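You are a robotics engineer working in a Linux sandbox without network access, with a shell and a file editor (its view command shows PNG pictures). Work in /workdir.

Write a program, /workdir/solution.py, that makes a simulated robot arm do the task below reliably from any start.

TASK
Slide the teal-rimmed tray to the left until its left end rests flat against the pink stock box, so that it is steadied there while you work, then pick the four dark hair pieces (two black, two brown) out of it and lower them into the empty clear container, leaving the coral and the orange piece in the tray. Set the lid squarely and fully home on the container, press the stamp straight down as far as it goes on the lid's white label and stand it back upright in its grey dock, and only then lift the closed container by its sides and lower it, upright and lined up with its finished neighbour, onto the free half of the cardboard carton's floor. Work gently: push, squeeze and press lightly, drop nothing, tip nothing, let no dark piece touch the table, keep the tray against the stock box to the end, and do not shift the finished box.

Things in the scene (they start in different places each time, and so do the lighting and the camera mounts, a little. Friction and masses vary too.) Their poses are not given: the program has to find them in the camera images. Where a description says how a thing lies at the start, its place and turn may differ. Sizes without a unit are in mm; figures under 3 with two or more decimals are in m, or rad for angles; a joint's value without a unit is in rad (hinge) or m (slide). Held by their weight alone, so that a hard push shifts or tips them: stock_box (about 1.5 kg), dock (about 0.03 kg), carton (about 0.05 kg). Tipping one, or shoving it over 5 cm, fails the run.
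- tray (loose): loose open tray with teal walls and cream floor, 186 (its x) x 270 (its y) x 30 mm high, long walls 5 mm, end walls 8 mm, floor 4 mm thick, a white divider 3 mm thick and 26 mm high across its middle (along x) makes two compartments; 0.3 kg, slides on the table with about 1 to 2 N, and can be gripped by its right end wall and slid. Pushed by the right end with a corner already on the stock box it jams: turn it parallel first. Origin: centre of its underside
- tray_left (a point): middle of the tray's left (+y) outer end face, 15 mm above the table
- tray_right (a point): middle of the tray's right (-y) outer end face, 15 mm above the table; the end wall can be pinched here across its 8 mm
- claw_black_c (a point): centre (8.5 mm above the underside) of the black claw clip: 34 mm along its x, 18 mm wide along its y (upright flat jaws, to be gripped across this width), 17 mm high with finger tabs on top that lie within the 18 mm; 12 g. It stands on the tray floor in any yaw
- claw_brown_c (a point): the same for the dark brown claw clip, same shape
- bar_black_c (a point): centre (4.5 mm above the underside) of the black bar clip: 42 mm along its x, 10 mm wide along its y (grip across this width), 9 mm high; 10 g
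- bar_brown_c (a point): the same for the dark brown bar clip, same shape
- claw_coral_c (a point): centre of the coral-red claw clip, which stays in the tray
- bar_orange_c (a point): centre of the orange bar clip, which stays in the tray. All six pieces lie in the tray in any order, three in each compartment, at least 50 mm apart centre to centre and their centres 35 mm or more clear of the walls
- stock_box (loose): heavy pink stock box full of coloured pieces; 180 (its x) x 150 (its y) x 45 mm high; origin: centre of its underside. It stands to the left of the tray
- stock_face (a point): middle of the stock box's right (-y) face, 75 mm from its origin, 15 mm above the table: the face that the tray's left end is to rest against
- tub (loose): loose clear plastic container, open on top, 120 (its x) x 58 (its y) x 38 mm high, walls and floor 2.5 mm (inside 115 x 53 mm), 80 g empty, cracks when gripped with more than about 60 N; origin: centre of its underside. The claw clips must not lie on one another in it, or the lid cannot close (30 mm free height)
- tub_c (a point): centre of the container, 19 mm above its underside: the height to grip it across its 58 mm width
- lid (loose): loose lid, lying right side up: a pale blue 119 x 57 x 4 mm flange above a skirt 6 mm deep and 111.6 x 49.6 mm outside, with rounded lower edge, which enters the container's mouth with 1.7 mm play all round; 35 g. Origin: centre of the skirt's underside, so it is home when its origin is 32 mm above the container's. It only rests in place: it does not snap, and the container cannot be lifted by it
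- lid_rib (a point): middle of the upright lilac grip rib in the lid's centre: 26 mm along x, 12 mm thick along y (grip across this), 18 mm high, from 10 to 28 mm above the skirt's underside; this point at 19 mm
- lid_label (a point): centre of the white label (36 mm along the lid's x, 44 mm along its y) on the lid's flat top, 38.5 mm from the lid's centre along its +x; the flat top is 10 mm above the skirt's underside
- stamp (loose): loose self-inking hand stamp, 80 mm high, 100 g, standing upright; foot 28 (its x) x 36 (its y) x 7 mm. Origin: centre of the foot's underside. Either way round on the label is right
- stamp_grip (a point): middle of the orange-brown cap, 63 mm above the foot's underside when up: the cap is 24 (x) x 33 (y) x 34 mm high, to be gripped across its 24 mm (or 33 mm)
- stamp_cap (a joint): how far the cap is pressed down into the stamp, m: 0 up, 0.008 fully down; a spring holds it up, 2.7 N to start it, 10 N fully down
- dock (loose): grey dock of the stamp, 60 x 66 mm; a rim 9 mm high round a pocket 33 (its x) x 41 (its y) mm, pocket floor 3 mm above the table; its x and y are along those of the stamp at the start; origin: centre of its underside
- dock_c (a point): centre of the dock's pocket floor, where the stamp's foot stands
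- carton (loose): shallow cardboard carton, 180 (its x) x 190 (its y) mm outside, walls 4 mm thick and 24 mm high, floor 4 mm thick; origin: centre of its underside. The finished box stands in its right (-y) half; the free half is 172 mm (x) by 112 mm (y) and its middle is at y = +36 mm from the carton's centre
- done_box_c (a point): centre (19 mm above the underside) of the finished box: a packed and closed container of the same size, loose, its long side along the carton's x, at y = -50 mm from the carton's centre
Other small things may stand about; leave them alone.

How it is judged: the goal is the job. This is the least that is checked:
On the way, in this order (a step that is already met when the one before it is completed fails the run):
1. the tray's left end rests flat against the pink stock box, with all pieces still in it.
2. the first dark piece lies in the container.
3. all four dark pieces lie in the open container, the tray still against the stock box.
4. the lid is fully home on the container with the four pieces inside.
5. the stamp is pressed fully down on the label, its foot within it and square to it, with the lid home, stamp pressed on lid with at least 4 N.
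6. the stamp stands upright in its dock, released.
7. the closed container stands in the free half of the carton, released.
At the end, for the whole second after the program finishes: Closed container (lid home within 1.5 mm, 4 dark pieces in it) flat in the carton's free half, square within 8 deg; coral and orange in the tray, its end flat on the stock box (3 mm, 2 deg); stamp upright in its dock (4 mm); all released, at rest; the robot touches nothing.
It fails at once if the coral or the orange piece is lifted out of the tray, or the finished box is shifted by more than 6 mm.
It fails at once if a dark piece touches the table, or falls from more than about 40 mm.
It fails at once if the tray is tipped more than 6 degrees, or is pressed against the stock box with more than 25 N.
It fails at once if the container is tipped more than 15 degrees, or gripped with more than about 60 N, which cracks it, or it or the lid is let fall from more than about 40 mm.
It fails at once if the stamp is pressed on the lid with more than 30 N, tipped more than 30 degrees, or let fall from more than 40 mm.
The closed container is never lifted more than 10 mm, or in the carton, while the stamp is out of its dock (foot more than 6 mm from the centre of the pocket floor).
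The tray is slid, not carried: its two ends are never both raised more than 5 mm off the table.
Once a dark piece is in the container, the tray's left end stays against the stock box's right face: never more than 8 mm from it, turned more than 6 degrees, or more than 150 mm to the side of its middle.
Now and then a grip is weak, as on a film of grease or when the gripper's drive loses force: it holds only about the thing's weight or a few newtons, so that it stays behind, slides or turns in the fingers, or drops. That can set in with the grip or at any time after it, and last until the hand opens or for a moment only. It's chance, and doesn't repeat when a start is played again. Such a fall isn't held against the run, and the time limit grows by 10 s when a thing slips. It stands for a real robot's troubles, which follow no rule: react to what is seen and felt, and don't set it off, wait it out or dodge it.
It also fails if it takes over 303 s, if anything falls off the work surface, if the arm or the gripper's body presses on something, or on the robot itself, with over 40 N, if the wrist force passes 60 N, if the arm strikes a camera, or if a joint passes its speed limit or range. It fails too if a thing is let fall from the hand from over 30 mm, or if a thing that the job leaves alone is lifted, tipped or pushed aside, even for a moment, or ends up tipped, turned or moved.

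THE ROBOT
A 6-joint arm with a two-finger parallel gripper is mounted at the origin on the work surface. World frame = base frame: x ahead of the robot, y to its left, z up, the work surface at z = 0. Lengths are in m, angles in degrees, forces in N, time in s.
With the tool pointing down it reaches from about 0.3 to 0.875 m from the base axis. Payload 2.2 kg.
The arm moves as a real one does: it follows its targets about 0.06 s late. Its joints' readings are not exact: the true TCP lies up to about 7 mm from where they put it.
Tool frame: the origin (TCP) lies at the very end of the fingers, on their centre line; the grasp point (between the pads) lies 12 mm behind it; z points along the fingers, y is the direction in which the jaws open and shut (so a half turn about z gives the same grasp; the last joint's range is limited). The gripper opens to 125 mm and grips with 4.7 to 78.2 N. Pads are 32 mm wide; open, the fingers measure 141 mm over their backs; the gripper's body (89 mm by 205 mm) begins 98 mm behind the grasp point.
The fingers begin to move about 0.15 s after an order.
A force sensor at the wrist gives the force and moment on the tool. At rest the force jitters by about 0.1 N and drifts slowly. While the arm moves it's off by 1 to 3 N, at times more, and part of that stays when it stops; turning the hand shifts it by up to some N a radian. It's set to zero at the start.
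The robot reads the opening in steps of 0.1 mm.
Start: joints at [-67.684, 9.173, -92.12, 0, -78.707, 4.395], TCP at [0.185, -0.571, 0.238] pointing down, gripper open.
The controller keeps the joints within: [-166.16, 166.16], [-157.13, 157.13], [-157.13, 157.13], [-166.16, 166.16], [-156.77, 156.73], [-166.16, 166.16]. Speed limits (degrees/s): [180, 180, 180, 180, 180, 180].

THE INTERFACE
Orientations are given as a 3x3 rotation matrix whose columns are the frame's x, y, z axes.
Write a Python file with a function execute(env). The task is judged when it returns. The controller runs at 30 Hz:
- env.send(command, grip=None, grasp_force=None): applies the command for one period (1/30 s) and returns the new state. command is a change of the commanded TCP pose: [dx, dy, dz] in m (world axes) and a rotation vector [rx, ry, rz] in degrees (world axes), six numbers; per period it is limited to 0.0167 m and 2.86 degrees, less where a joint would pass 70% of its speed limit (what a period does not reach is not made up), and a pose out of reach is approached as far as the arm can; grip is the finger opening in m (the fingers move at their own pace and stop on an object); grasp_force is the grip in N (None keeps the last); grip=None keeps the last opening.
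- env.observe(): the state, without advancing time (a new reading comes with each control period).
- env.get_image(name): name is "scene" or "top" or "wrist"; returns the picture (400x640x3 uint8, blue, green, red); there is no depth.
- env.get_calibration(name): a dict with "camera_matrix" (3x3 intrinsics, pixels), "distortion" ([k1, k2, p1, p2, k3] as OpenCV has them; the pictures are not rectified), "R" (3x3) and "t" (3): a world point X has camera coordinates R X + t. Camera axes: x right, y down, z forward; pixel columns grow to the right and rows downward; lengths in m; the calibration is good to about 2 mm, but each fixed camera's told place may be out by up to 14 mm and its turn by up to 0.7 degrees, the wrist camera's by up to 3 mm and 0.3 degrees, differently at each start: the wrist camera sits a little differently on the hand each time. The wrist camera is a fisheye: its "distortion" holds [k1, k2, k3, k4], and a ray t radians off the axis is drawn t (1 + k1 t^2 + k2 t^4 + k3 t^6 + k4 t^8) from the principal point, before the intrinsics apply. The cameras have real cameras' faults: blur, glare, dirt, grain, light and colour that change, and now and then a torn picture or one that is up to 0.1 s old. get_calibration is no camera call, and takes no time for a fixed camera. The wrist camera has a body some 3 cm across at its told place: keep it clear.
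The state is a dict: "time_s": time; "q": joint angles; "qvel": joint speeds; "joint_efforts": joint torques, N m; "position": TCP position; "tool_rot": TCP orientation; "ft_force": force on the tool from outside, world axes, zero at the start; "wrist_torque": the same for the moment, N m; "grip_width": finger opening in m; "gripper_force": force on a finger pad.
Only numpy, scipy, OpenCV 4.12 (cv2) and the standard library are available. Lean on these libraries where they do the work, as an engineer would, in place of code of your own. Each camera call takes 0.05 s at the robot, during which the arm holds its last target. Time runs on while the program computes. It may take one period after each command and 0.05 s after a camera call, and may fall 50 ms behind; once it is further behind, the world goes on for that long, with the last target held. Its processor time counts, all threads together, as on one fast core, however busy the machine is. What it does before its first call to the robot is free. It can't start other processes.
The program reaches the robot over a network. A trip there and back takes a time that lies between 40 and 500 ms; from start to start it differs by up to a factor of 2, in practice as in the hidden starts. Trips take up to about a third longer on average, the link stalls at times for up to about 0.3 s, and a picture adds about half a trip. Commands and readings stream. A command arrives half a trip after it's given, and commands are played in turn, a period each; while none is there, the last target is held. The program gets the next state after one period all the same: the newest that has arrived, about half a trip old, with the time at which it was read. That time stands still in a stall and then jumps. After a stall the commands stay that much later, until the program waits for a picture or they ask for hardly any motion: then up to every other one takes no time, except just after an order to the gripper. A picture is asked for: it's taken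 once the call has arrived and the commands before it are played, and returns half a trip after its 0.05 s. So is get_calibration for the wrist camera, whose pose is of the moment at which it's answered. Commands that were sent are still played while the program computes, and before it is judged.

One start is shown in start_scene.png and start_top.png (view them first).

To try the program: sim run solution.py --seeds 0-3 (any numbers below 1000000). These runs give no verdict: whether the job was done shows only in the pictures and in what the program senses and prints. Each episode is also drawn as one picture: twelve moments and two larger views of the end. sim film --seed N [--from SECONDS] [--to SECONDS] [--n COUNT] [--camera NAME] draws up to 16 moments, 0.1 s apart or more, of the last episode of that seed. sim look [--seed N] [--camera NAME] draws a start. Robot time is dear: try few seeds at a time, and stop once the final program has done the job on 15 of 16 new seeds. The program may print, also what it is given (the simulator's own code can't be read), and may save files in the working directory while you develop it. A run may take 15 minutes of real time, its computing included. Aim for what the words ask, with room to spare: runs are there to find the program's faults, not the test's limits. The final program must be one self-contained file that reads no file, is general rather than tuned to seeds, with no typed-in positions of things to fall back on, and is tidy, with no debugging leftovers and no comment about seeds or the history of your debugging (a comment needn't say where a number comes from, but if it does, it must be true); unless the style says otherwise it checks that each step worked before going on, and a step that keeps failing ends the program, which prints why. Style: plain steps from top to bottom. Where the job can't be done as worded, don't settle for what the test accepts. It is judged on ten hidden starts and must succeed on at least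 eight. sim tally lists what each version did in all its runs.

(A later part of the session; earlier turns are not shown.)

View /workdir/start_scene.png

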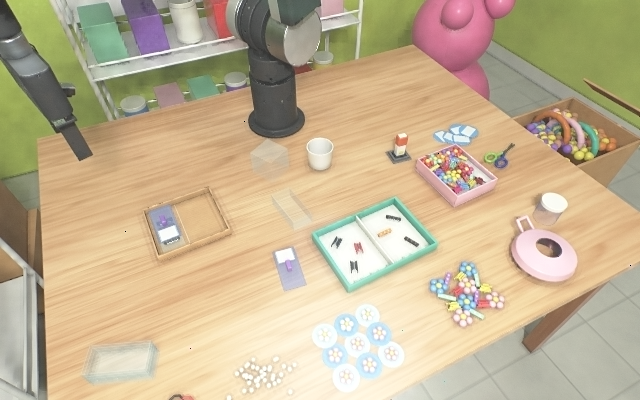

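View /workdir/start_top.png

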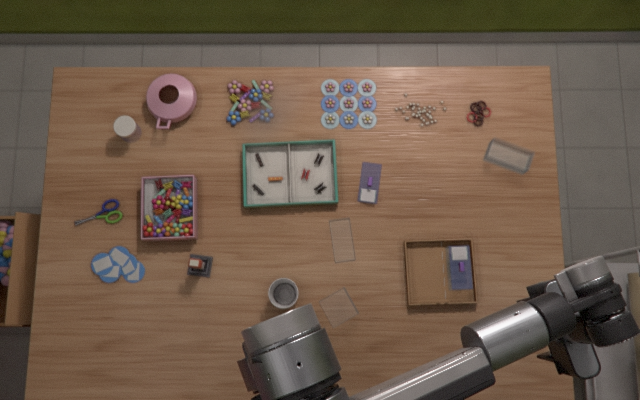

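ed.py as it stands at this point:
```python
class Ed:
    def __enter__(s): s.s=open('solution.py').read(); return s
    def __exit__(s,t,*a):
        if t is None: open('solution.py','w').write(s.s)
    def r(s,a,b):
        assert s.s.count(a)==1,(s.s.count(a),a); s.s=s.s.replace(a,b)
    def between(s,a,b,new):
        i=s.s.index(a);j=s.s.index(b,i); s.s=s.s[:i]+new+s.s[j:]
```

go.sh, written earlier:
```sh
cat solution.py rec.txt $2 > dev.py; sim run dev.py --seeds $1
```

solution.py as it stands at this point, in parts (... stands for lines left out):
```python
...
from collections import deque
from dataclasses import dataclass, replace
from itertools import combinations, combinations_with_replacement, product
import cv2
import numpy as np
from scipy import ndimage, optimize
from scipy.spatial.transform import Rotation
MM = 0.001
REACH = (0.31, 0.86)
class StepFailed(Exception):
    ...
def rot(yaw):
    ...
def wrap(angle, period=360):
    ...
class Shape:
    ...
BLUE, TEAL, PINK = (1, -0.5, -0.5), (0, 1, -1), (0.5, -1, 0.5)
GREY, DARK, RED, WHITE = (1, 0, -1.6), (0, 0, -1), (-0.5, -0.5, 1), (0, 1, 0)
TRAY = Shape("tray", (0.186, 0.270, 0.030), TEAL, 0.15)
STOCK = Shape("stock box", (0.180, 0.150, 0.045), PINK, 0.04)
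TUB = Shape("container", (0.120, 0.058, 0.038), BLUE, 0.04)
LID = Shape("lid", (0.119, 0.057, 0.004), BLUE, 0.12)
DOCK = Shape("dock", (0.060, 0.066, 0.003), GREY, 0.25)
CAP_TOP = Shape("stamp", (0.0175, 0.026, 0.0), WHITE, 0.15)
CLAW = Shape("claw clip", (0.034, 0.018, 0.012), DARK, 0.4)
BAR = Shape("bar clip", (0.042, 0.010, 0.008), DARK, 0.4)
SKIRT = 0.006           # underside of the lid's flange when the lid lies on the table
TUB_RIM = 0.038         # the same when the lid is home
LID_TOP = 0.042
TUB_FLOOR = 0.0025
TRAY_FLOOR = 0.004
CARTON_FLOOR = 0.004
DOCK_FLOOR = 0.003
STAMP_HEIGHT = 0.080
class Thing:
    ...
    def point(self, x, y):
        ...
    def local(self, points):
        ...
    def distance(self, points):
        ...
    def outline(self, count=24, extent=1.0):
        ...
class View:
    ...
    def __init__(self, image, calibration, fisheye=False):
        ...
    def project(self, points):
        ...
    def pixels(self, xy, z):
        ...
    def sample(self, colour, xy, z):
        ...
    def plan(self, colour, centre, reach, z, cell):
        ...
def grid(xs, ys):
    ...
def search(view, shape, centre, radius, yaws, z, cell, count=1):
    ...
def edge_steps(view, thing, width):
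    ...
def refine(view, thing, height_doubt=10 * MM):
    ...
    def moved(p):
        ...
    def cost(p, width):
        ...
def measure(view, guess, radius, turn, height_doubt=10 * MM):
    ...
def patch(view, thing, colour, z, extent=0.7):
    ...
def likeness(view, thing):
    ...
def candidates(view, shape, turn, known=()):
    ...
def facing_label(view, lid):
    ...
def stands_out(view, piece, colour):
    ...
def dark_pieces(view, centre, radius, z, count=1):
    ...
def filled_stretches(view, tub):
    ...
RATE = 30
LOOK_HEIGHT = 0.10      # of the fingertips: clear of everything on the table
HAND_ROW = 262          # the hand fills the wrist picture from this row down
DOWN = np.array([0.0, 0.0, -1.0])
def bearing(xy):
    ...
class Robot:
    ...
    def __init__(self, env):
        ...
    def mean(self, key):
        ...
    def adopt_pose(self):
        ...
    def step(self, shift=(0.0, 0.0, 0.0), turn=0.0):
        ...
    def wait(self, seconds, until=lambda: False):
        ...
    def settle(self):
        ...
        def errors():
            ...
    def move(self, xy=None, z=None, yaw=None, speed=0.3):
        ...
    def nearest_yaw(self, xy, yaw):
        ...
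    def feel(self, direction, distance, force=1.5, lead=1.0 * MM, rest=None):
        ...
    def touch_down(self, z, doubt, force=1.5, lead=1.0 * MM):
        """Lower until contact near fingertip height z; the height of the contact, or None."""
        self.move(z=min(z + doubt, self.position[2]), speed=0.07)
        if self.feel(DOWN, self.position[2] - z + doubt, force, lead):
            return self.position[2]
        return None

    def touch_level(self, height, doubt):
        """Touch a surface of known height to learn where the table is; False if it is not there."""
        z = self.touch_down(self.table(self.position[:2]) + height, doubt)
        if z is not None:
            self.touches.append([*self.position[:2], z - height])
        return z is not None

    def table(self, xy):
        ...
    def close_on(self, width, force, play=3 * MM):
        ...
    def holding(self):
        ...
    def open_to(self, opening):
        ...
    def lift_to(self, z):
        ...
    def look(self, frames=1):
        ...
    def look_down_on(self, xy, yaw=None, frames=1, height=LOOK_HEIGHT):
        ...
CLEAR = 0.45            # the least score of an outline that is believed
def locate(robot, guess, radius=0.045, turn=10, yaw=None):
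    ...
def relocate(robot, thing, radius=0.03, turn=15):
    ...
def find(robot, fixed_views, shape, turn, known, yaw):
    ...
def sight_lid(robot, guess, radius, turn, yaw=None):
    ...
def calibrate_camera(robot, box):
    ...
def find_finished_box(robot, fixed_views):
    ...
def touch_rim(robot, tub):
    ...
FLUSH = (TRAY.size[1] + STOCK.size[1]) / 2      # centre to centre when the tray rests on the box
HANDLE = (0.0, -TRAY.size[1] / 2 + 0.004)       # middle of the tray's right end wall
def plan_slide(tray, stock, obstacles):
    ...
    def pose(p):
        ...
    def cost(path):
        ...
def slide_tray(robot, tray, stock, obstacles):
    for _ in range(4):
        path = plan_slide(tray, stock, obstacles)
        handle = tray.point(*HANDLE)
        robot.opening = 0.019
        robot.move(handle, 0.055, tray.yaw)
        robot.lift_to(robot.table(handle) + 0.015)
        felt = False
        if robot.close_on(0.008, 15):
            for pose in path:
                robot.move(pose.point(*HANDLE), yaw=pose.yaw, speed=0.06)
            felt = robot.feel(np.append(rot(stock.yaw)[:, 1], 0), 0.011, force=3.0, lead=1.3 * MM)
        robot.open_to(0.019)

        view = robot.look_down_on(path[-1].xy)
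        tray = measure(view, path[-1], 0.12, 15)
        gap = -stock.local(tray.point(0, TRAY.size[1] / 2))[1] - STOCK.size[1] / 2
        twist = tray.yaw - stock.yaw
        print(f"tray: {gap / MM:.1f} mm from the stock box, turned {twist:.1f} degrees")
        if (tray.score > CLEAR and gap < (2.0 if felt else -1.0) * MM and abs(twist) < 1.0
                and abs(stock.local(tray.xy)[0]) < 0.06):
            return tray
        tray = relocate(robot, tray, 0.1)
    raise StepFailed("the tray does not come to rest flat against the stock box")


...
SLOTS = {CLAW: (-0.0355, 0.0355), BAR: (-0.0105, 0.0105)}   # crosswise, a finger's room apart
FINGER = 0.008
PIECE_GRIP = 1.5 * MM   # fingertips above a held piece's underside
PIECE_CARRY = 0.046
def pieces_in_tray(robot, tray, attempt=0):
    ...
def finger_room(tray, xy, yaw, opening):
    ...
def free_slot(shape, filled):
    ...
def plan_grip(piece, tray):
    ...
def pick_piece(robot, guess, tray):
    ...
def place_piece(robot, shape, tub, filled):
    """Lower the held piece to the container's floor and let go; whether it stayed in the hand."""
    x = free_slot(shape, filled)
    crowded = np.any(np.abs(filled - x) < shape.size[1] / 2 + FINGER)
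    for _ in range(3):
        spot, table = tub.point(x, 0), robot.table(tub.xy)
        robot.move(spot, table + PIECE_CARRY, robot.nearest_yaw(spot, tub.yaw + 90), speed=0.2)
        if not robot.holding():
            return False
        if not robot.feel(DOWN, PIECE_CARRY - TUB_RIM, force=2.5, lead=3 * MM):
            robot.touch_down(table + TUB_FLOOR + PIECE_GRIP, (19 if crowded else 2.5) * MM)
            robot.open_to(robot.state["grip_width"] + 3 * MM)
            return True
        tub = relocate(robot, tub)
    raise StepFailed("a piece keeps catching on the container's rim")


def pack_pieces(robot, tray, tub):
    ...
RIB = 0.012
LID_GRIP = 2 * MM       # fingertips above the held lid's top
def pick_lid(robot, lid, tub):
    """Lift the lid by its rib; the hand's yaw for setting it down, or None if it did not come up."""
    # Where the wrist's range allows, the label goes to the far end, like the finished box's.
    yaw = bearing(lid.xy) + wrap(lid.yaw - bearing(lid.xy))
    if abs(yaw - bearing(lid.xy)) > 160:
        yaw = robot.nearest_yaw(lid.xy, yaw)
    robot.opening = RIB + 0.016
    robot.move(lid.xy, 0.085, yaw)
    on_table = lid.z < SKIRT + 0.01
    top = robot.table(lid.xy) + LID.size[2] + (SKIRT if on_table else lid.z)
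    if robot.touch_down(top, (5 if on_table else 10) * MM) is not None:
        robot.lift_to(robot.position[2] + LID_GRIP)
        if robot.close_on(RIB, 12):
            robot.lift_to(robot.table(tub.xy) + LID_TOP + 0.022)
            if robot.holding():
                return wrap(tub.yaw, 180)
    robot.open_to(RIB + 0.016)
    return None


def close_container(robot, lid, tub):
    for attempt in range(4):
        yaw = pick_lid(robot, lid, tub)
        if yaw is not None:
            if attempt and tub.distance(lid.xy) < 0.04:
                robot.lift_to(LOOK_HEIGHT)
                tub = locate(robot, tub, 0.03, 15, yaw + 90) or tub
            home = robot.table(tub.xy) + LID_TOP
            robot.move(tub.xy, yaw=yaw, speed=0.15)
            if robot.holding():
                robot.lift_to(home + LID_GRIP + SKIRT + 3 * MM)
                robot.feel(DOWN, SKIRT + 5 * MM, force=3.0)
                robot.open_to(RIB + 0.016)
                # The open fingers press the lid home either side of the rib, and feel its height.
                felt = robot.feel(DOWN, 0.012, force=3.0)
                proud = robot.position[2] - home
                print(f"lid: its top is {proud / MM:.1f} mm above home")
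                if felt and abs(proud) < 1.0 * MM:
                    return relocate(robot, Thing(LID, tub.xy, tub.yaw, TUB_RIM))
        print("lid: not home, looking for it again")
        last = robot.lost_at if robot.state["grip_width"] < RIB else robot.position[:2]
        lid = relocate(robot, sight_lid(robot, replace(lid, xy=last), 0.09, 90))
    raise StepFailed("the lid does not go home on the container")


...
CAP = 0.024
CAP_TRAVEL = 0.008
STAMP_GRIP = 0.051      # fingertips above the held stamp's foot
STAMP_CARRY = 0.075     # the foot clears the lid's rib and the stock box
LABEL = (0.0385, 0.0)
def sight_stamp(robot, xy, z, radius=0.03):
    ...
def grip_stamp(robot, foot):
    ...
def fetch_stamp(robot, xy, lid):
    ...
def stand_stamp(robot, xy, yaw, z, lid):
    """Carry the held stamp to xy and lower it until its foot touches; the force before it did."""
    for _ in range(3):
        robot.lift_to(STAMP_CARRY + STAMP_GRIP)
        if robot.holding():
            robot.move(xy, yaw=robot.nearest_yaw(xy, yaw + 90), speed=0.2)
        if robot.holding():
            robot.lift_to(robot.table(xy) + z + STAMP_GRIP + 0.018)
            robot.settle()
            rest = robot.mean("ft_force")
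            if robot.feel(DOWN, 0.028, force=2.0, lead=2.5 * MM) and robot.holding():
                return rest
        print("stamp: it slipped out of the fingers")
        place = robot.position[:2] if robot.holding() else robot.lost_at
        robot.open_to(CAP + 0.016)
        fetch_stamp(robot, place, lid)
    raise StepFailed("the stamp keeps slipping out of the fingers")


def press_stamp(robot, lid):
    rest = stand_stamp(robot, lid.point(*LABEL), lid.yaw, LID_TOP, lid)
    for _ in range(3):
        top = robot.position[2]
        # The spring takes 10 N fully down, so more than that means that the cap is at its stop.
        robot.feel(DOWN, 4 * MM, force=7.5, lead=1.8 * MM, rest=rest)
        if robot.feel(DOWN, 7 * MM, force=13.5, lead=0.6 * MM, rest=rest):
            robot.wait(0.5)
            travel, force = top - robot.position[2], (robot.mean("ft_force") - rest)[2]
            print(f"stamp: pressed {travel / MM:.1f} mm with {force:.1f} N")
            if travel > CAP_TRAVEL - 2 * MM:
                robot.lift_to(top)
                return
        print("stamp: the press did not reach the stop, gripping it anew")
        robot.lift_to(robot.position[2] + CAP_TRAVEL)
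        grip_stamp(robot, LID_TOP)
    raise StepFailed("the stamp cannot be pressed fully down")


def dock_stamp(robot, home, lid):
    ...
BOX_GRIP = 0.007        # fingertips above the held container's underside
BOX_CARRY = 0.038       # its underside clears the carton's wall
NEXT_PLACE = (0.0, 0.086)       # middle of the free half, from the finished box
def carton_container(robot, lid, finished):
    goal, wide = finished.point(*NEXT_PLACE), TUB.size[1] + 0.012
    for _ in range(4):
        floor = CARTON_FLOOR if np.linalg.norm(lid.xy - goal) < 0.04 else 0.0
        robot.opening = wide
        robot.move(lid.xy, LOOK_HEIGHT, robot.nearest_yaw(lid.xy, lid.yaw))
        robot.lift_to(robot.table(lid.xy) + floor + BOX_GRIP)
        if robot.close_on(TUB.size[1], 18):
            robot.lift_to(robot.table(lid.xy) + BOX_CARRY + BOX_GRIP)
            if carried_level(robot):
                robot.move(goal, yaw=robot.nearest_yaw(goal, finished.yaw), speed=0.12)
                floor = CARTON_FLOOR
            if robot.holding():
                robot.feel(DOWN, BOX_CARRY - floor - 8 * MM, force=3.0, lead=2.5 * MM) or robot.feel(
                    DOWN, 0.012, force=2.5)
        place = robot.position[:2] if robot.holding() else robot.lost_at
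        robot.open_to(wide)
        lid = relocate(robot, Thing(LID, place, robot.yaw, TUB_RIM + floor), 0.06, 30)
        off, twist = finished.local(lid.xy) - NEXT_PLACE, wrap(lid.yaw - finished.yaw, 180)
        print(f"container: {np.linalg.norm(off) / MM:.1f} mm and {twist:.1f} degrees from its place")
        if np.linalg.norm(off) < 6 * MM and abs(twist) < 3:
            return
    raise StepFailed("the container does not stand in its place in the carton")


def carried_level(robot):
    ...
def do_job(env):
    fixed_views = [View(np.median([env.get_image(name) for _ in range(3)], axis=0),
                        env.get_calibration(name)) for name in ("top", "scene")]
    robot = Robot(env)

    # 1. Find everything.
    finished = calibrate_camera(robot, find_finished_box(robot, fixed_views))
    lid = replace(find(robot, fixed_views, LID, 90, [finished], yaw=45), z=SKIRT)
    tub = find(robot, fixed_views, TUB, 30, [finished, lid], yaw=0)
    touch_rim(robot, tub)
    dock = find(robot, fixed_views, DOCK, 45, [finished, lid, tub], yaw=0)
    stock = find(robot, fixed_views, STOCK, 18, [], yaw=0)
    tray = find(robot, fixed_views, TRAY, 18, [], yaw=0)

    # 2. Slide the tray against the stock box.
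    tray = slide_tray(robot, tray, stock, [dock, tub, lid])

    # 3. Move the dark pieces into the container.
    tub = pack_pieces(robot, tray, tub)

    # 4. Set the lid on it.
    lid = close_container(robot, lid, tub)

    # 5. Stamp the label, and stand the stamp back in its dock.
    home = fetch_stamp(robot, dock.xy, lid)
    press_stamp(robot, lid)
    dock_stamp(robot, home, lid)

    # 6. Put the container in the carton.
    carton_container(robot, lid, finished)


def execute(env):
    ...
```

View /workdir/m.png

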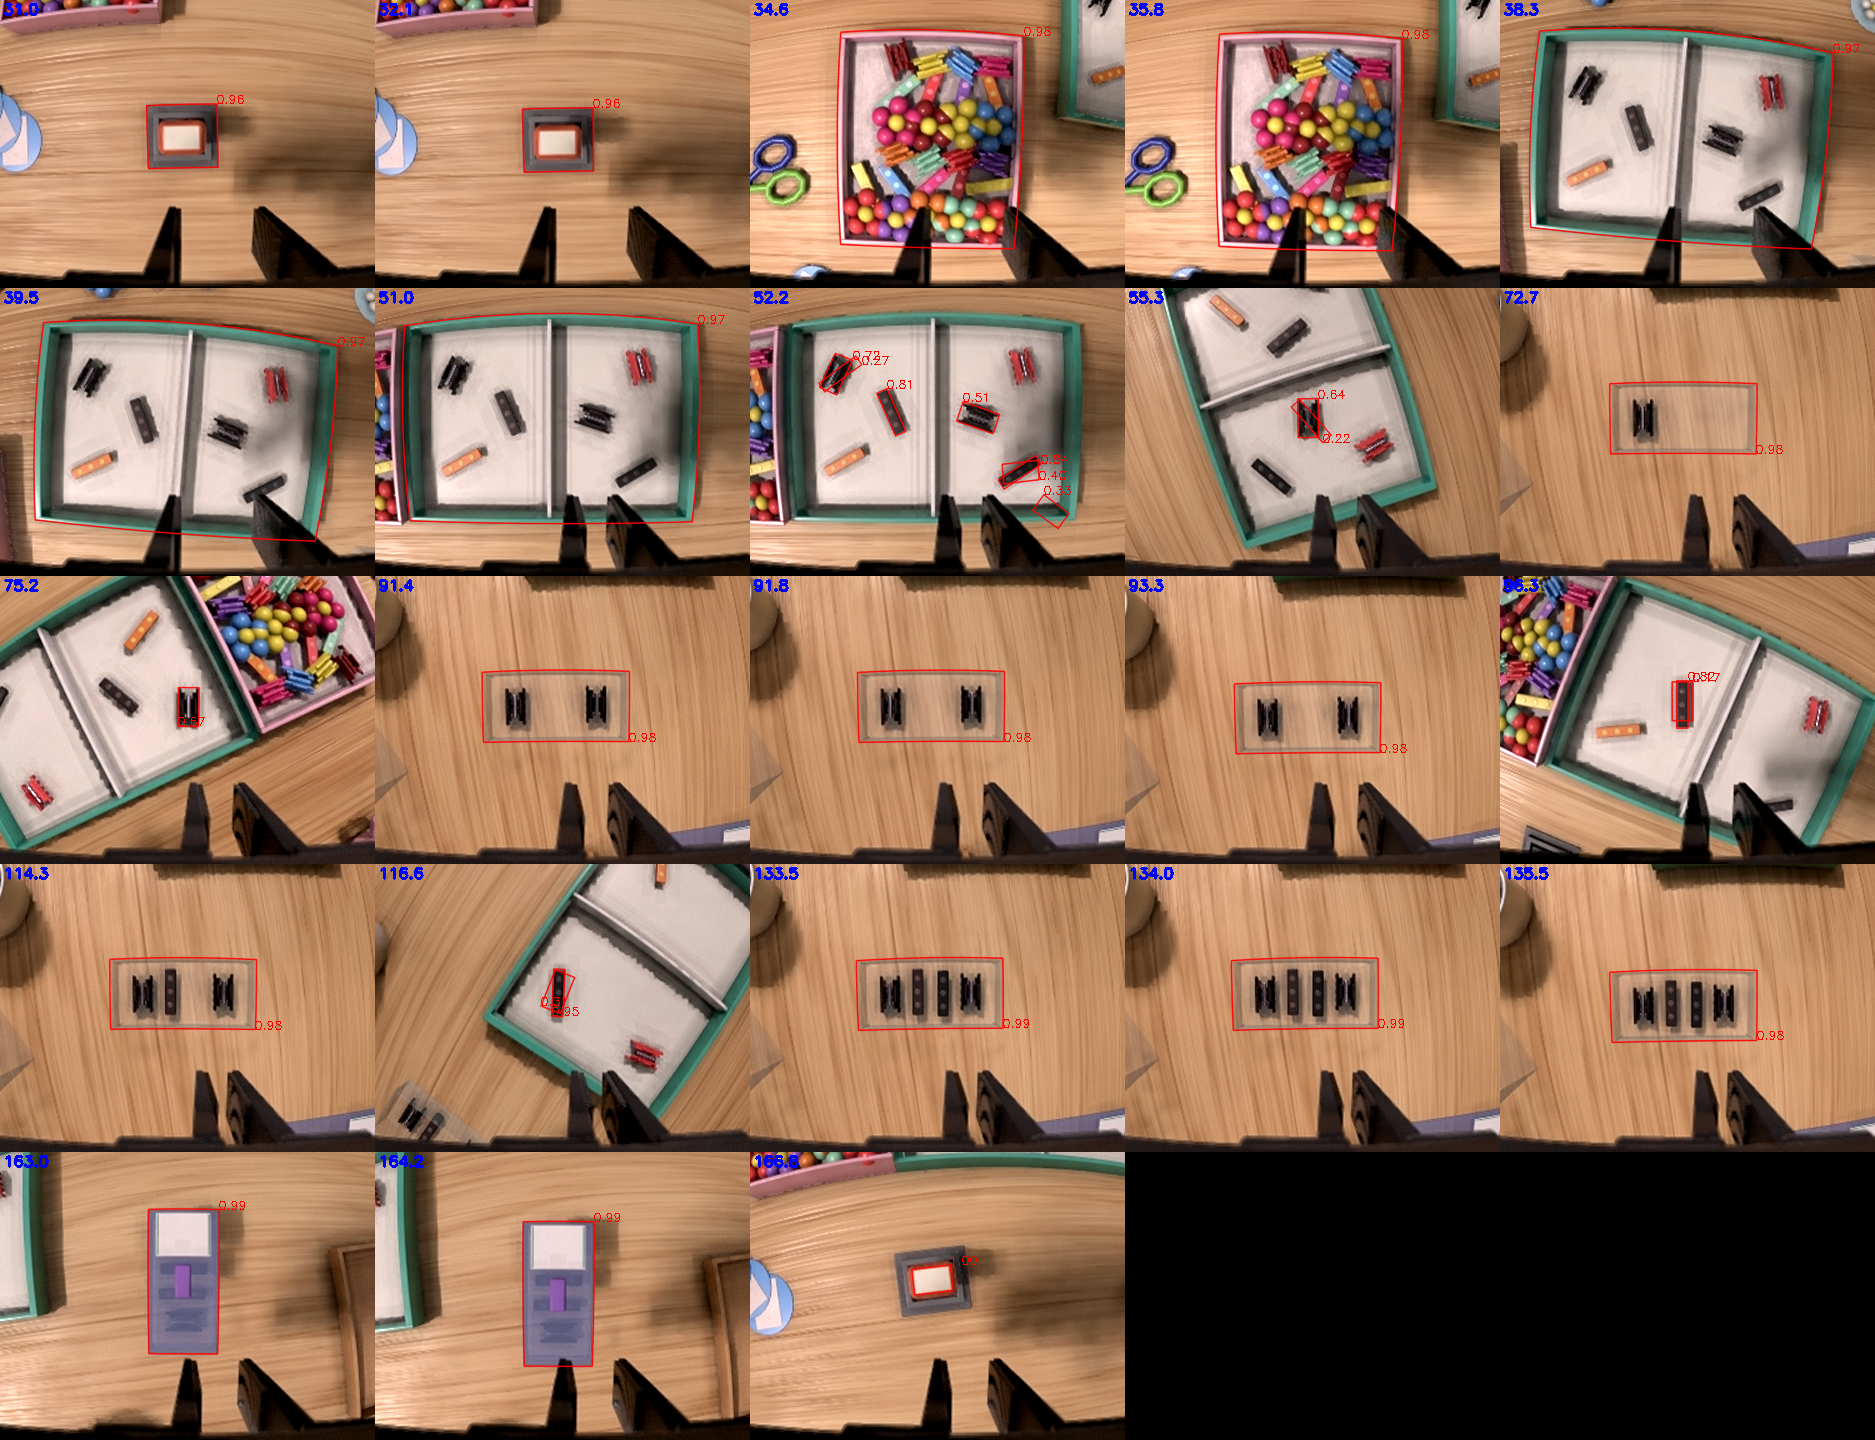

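```bash
cd /workdir; python3 - <<'E'
from ed import *
with Ed() as e:
    e.between("    def feel(","    def touch_level",'''    def feel(self, direction, distance, force=1.5, speed=CREEP, rest=None):
        """Creep along until something pushes back; False if nothing does within distance.

        The target never runs far ahead of the reported place, which bounds the force on a rigid
        thing however late the readings come. rest is the force reading when nothing pushes.
        """
        if rest is None:
            self.settle()
            rest = self.mean("ft_force")
        start, origin = self.mean("position"), self.position
        lead = 0.4 * speed + 0.3 * MM + force * GIVE
        for tick in range(int(RATE * (1.5 + 2 * distance / speed))):
            gone, sent = (self.state["position"] - start) @ direction, (self.position - origin) @ direction
            if min((rest - self.recent[i]["ft_force"]) @ direction for i in (-1, -2)) > force:
                self.step(direction * ((self.state["position"] - self.position) @ direction))
                return True
            if gone > distance:
                break
            self.step(direction * np.clip(gone + lead - sent, 0, speed / RATE * min(1, (tick + 1) / 5)))
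        return False

    def touch_down(self, z, doubt):
        """Lower until contact within doubt of fingertip height z; whether there was any."""
        self.lift_to(min(z + doubt, self.position[2]))
        return self.feel(DOWN, self.position[2] - z + doubt + 2 * MM)

''')
    e.r('''        z = self.touch_down(self.table(self.position[:2]) + height, doubt)
        if z is not None:
            self.touches.append([*self.position[:2], z - height])
        return z is not None''','''        touched = self.touch_down(self.table(self.position[:2]) + height, doubt)
        if touched:
            self.touches.append(self.position - (0, 0, height))
        return touched''')
    e.r("DOWN = np","CREEP = 3 * MM          # per second, when contact with something rigid is due\nGIVE = 0.15 * MM        # the arm yields less than this per newton\nDOWN = np")
    e.r("0.011, force=3.0, lead=1.3 * MM","0.010, force=2.3, speed=4 * MM")
    e.r("PIECE_CARRY - TUB_RIM, force=2.5, lead=3 * MM","PIECE_CARRY - TUB_RIM, force=2.0, speed=8 * MM")
    e.r("* MM) is not None:","* MM):")
    e.r("(5 if on_table else 10)","(4 if on_table else 10)")
    e.r("SKIRT + 3 * MM)","SKIRT + 2 * MM)")
    e.r("            if robot.feel(DOWN, 0.028, force=2.0, lead=2.5 * MM) and","            if robot.feel(DOWN, 0.028, force=2.5, speed=0.012, rest=rest) and")
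    e.r("        robot.feel(DOWN, 4 * MM, force=7.5, lead=1.8 * MM, rest=rest)\n","")
    e.r('''        if robot.feel(DOWN, 7 * MM, force=13.5, lead=0.6 * MM, rest=rest):
            robot.wait(0.5)
            travel, force = top - robot.position[2], (robot.mean("ft_force") - rest)[2]
''','''        if robot.feel(DOWN, CAP_TRAVEL + 3 * MM, force=12.5, speed=2.5 * MM, rest=rest):
            travel = top - robot.position[2]
            robot.step(DOWN * 12.5 * GIVE)
            robot.wait(0.7)
            force = (robot.mean("ft_force") - rest)[2]
''')
    e.r("force=3.0, lead=2.5 * MM) or","force=3.0, speed=0.010) or")
    e.r("    lid = close_container(robot, lid, tub)","    lid = close_container(robot, lid, locate(robot, tub, 0.012, 6, yaw=0) or tub)")
    e.r("DOWN, 0.012, force=2.5)","DOWN, 0.014, force=3.0)")
E
time sh go.sh 0-3
```

```text
seed 0: ran (235.82 s, 4.58 s of it while the program computed)
  peaks (forces smoothed over 0.04 s; joint_speed as a share of its limit): {'wrist_N': 52.06, 'joint_speed': 0.58}
  printed:
      48.3 tray: -2.7 mm from the stock box, turned -0.2 degrees
      67.8 pieces: 1 in the container, covering 14 mm of its length
      90.5 pieces: 2 in the container, covering 27 mm of its length
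     109.1 pieces: 3 in the container, covering 40 mm of its length
     126.2 pieces: 4 in the container, covering 47 mm of its length
     151.1 lid: its top is 4.8 mm above home
     151.1 lid: not home, looking for it again
     179.2 lid: its top is 5.0 mm above home
     179.2 lid: not home, looking for it again
     204.8 lid: its top is 4.8 mm above home
     204.8 lid: not home, looking for it again
     229.8 lid: its top is 5.0 mm above home
     229.8 lid: not home, looking for it again
     234.0 Stopped: the lid does not go home on the container.
    KEY 64948 cam [  68.7  -20.6 -201.8] touch [[414.8, -118.0, -3.3], [455.9, 204.6, -3.4], [530.1, 90.5, -3.5]]
seed 1: ran (201.64 s, 3.35 s of it while the program computed)
  peaks (forces smoothed over 0.04 s; joint_speed as a share of its limit): {'wrist_N': 14.03, 'joint_speed': 0.59}
  printed:
      50.6 tray: -2.5 mm from the stock box, turned 0.1 degrees
      71.2 pieces: 1 in the container, covering 14 mm of its length
      89.8 pieces: 2 in the container, covering 22 mm of its length
     108.6 pieces: 3 in the container, covering 31 mm of its length
     127.7 pieces: 4 in the container, covering 33 mm of its length
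     149.2 lid: its top is -0.0 mm above home
     171.6 stamp: pressed 8.0 mm with 15.2 N
     182.2 stamp: stands 0.6 mm from where it stood
     188.0 carried 0.9998493062125311 -0.0037897792956702314 [ 0.00072821 -0.0009252 ]
     199.8 container: 0.7 mm and 0.0 degrees from its place
     199.8 Done.
    KEY 28735 cam [  68.4  -18.2 -201.6] touch [[436.9, -243.8, -3.5], [550.1, 203.5, -3.7], [567.3, 24.8, -3.7], [602.9, 159.2, -3.9], [659.6, 24.7, -4.0]]
seed 2: ran (198.37 s, 3.39 s of it while the program computed)
  peaks (forces smoothed over 0.04 s; joint_speed as a share of its limit): {'wrist_N': 13.28, 'joint_speed': 0.51}
  printed:
      49.5 tray: -2.7 mm from the stock box, turned -0.1 degrees
      70.1 pieces: 1 in the container, covering 17 mm of its length
      87.4 pieces: 2 in the container, covering 32 mm of its length
     106.8 pieces: 3 in the container, covering 42 mm of its length
     125.0 pieces: 4 in the container, covering 48 mm of its length
     144.8 lid: its top is 0.0 mm above home
     167.8 stamp: pressed 8.1 mm with 13.1 N
     178.7 stamp: stands 0.4 mm from where it stood
     184.3 carried 0.997093809975518 -0.002951908292762137 [1.45266116e-04 1.67834080e-06]
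     196.5 container: 0.5 mm and -0.2 degrees from its place
     196.5 Done.
    KEY 16607 cam [  68.9  -21.5 -205.6] touch [[614.8, -123.3, -4.0], [485.8, 249.1, -3.5], [573.4, 248.2, -3.9], [477.9, 82.2, -3.3]]
seed 3: ran (209.82 s, 3.18 s of it while the program computed)
  peaks (forces smoothed over 0.04 s; joint_speed as a share of its limit): {'wrist_N': 15.68, 'joint_speed': 0.51}
  printed:
      52.2 tray: -2.7 mm from the stock box, turned 0.2 degrees
      74.7 pieces: 1 in the container, covering 12 mm of its length
      92.5 pieces: 2 in the container, covering 24 mm of its length
     113.1 pieces: 3 in the container, covering 33 mm of its length
     134.4 pieces: 4 in the container, covering 21 mm of its length
     155.5 lid: its top is -0.0 mm above home
     178.3 stamp: pressed 8.0 mm with 14.5 N
     190.1 stamp: stands 0.0 mm from where it stood
     195.6 carried 0.9991606209013197 -0.003064792589690779 [ 4.17154093e-04 -4.25969781e-05]
     207.9 container: 0.2 mm and 0.1 degrees from its place
     207.9 Done.
    KEY 53964 cam [  67.   -20.5 -203.3] touch [[414.4, -240.8, -3.4], [622.9, 121.5, -3.8], [531.0, 275.0, -3.7], [619.3, 275.2, -4.0]]
seed 0 drawn, picture: /workdir/pics/film_11_0.png
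seed 1 drawn, picture: /workdir/pics/film_11_1.png
seed 2 drawn, picture: /workdir/pics/film_11_2.png
seed 3 drawn, picture: /workdir/pics/film_11_3.png
4 run

real	4m2.143s
user	0m0.024s
sys	0m0.011s
```

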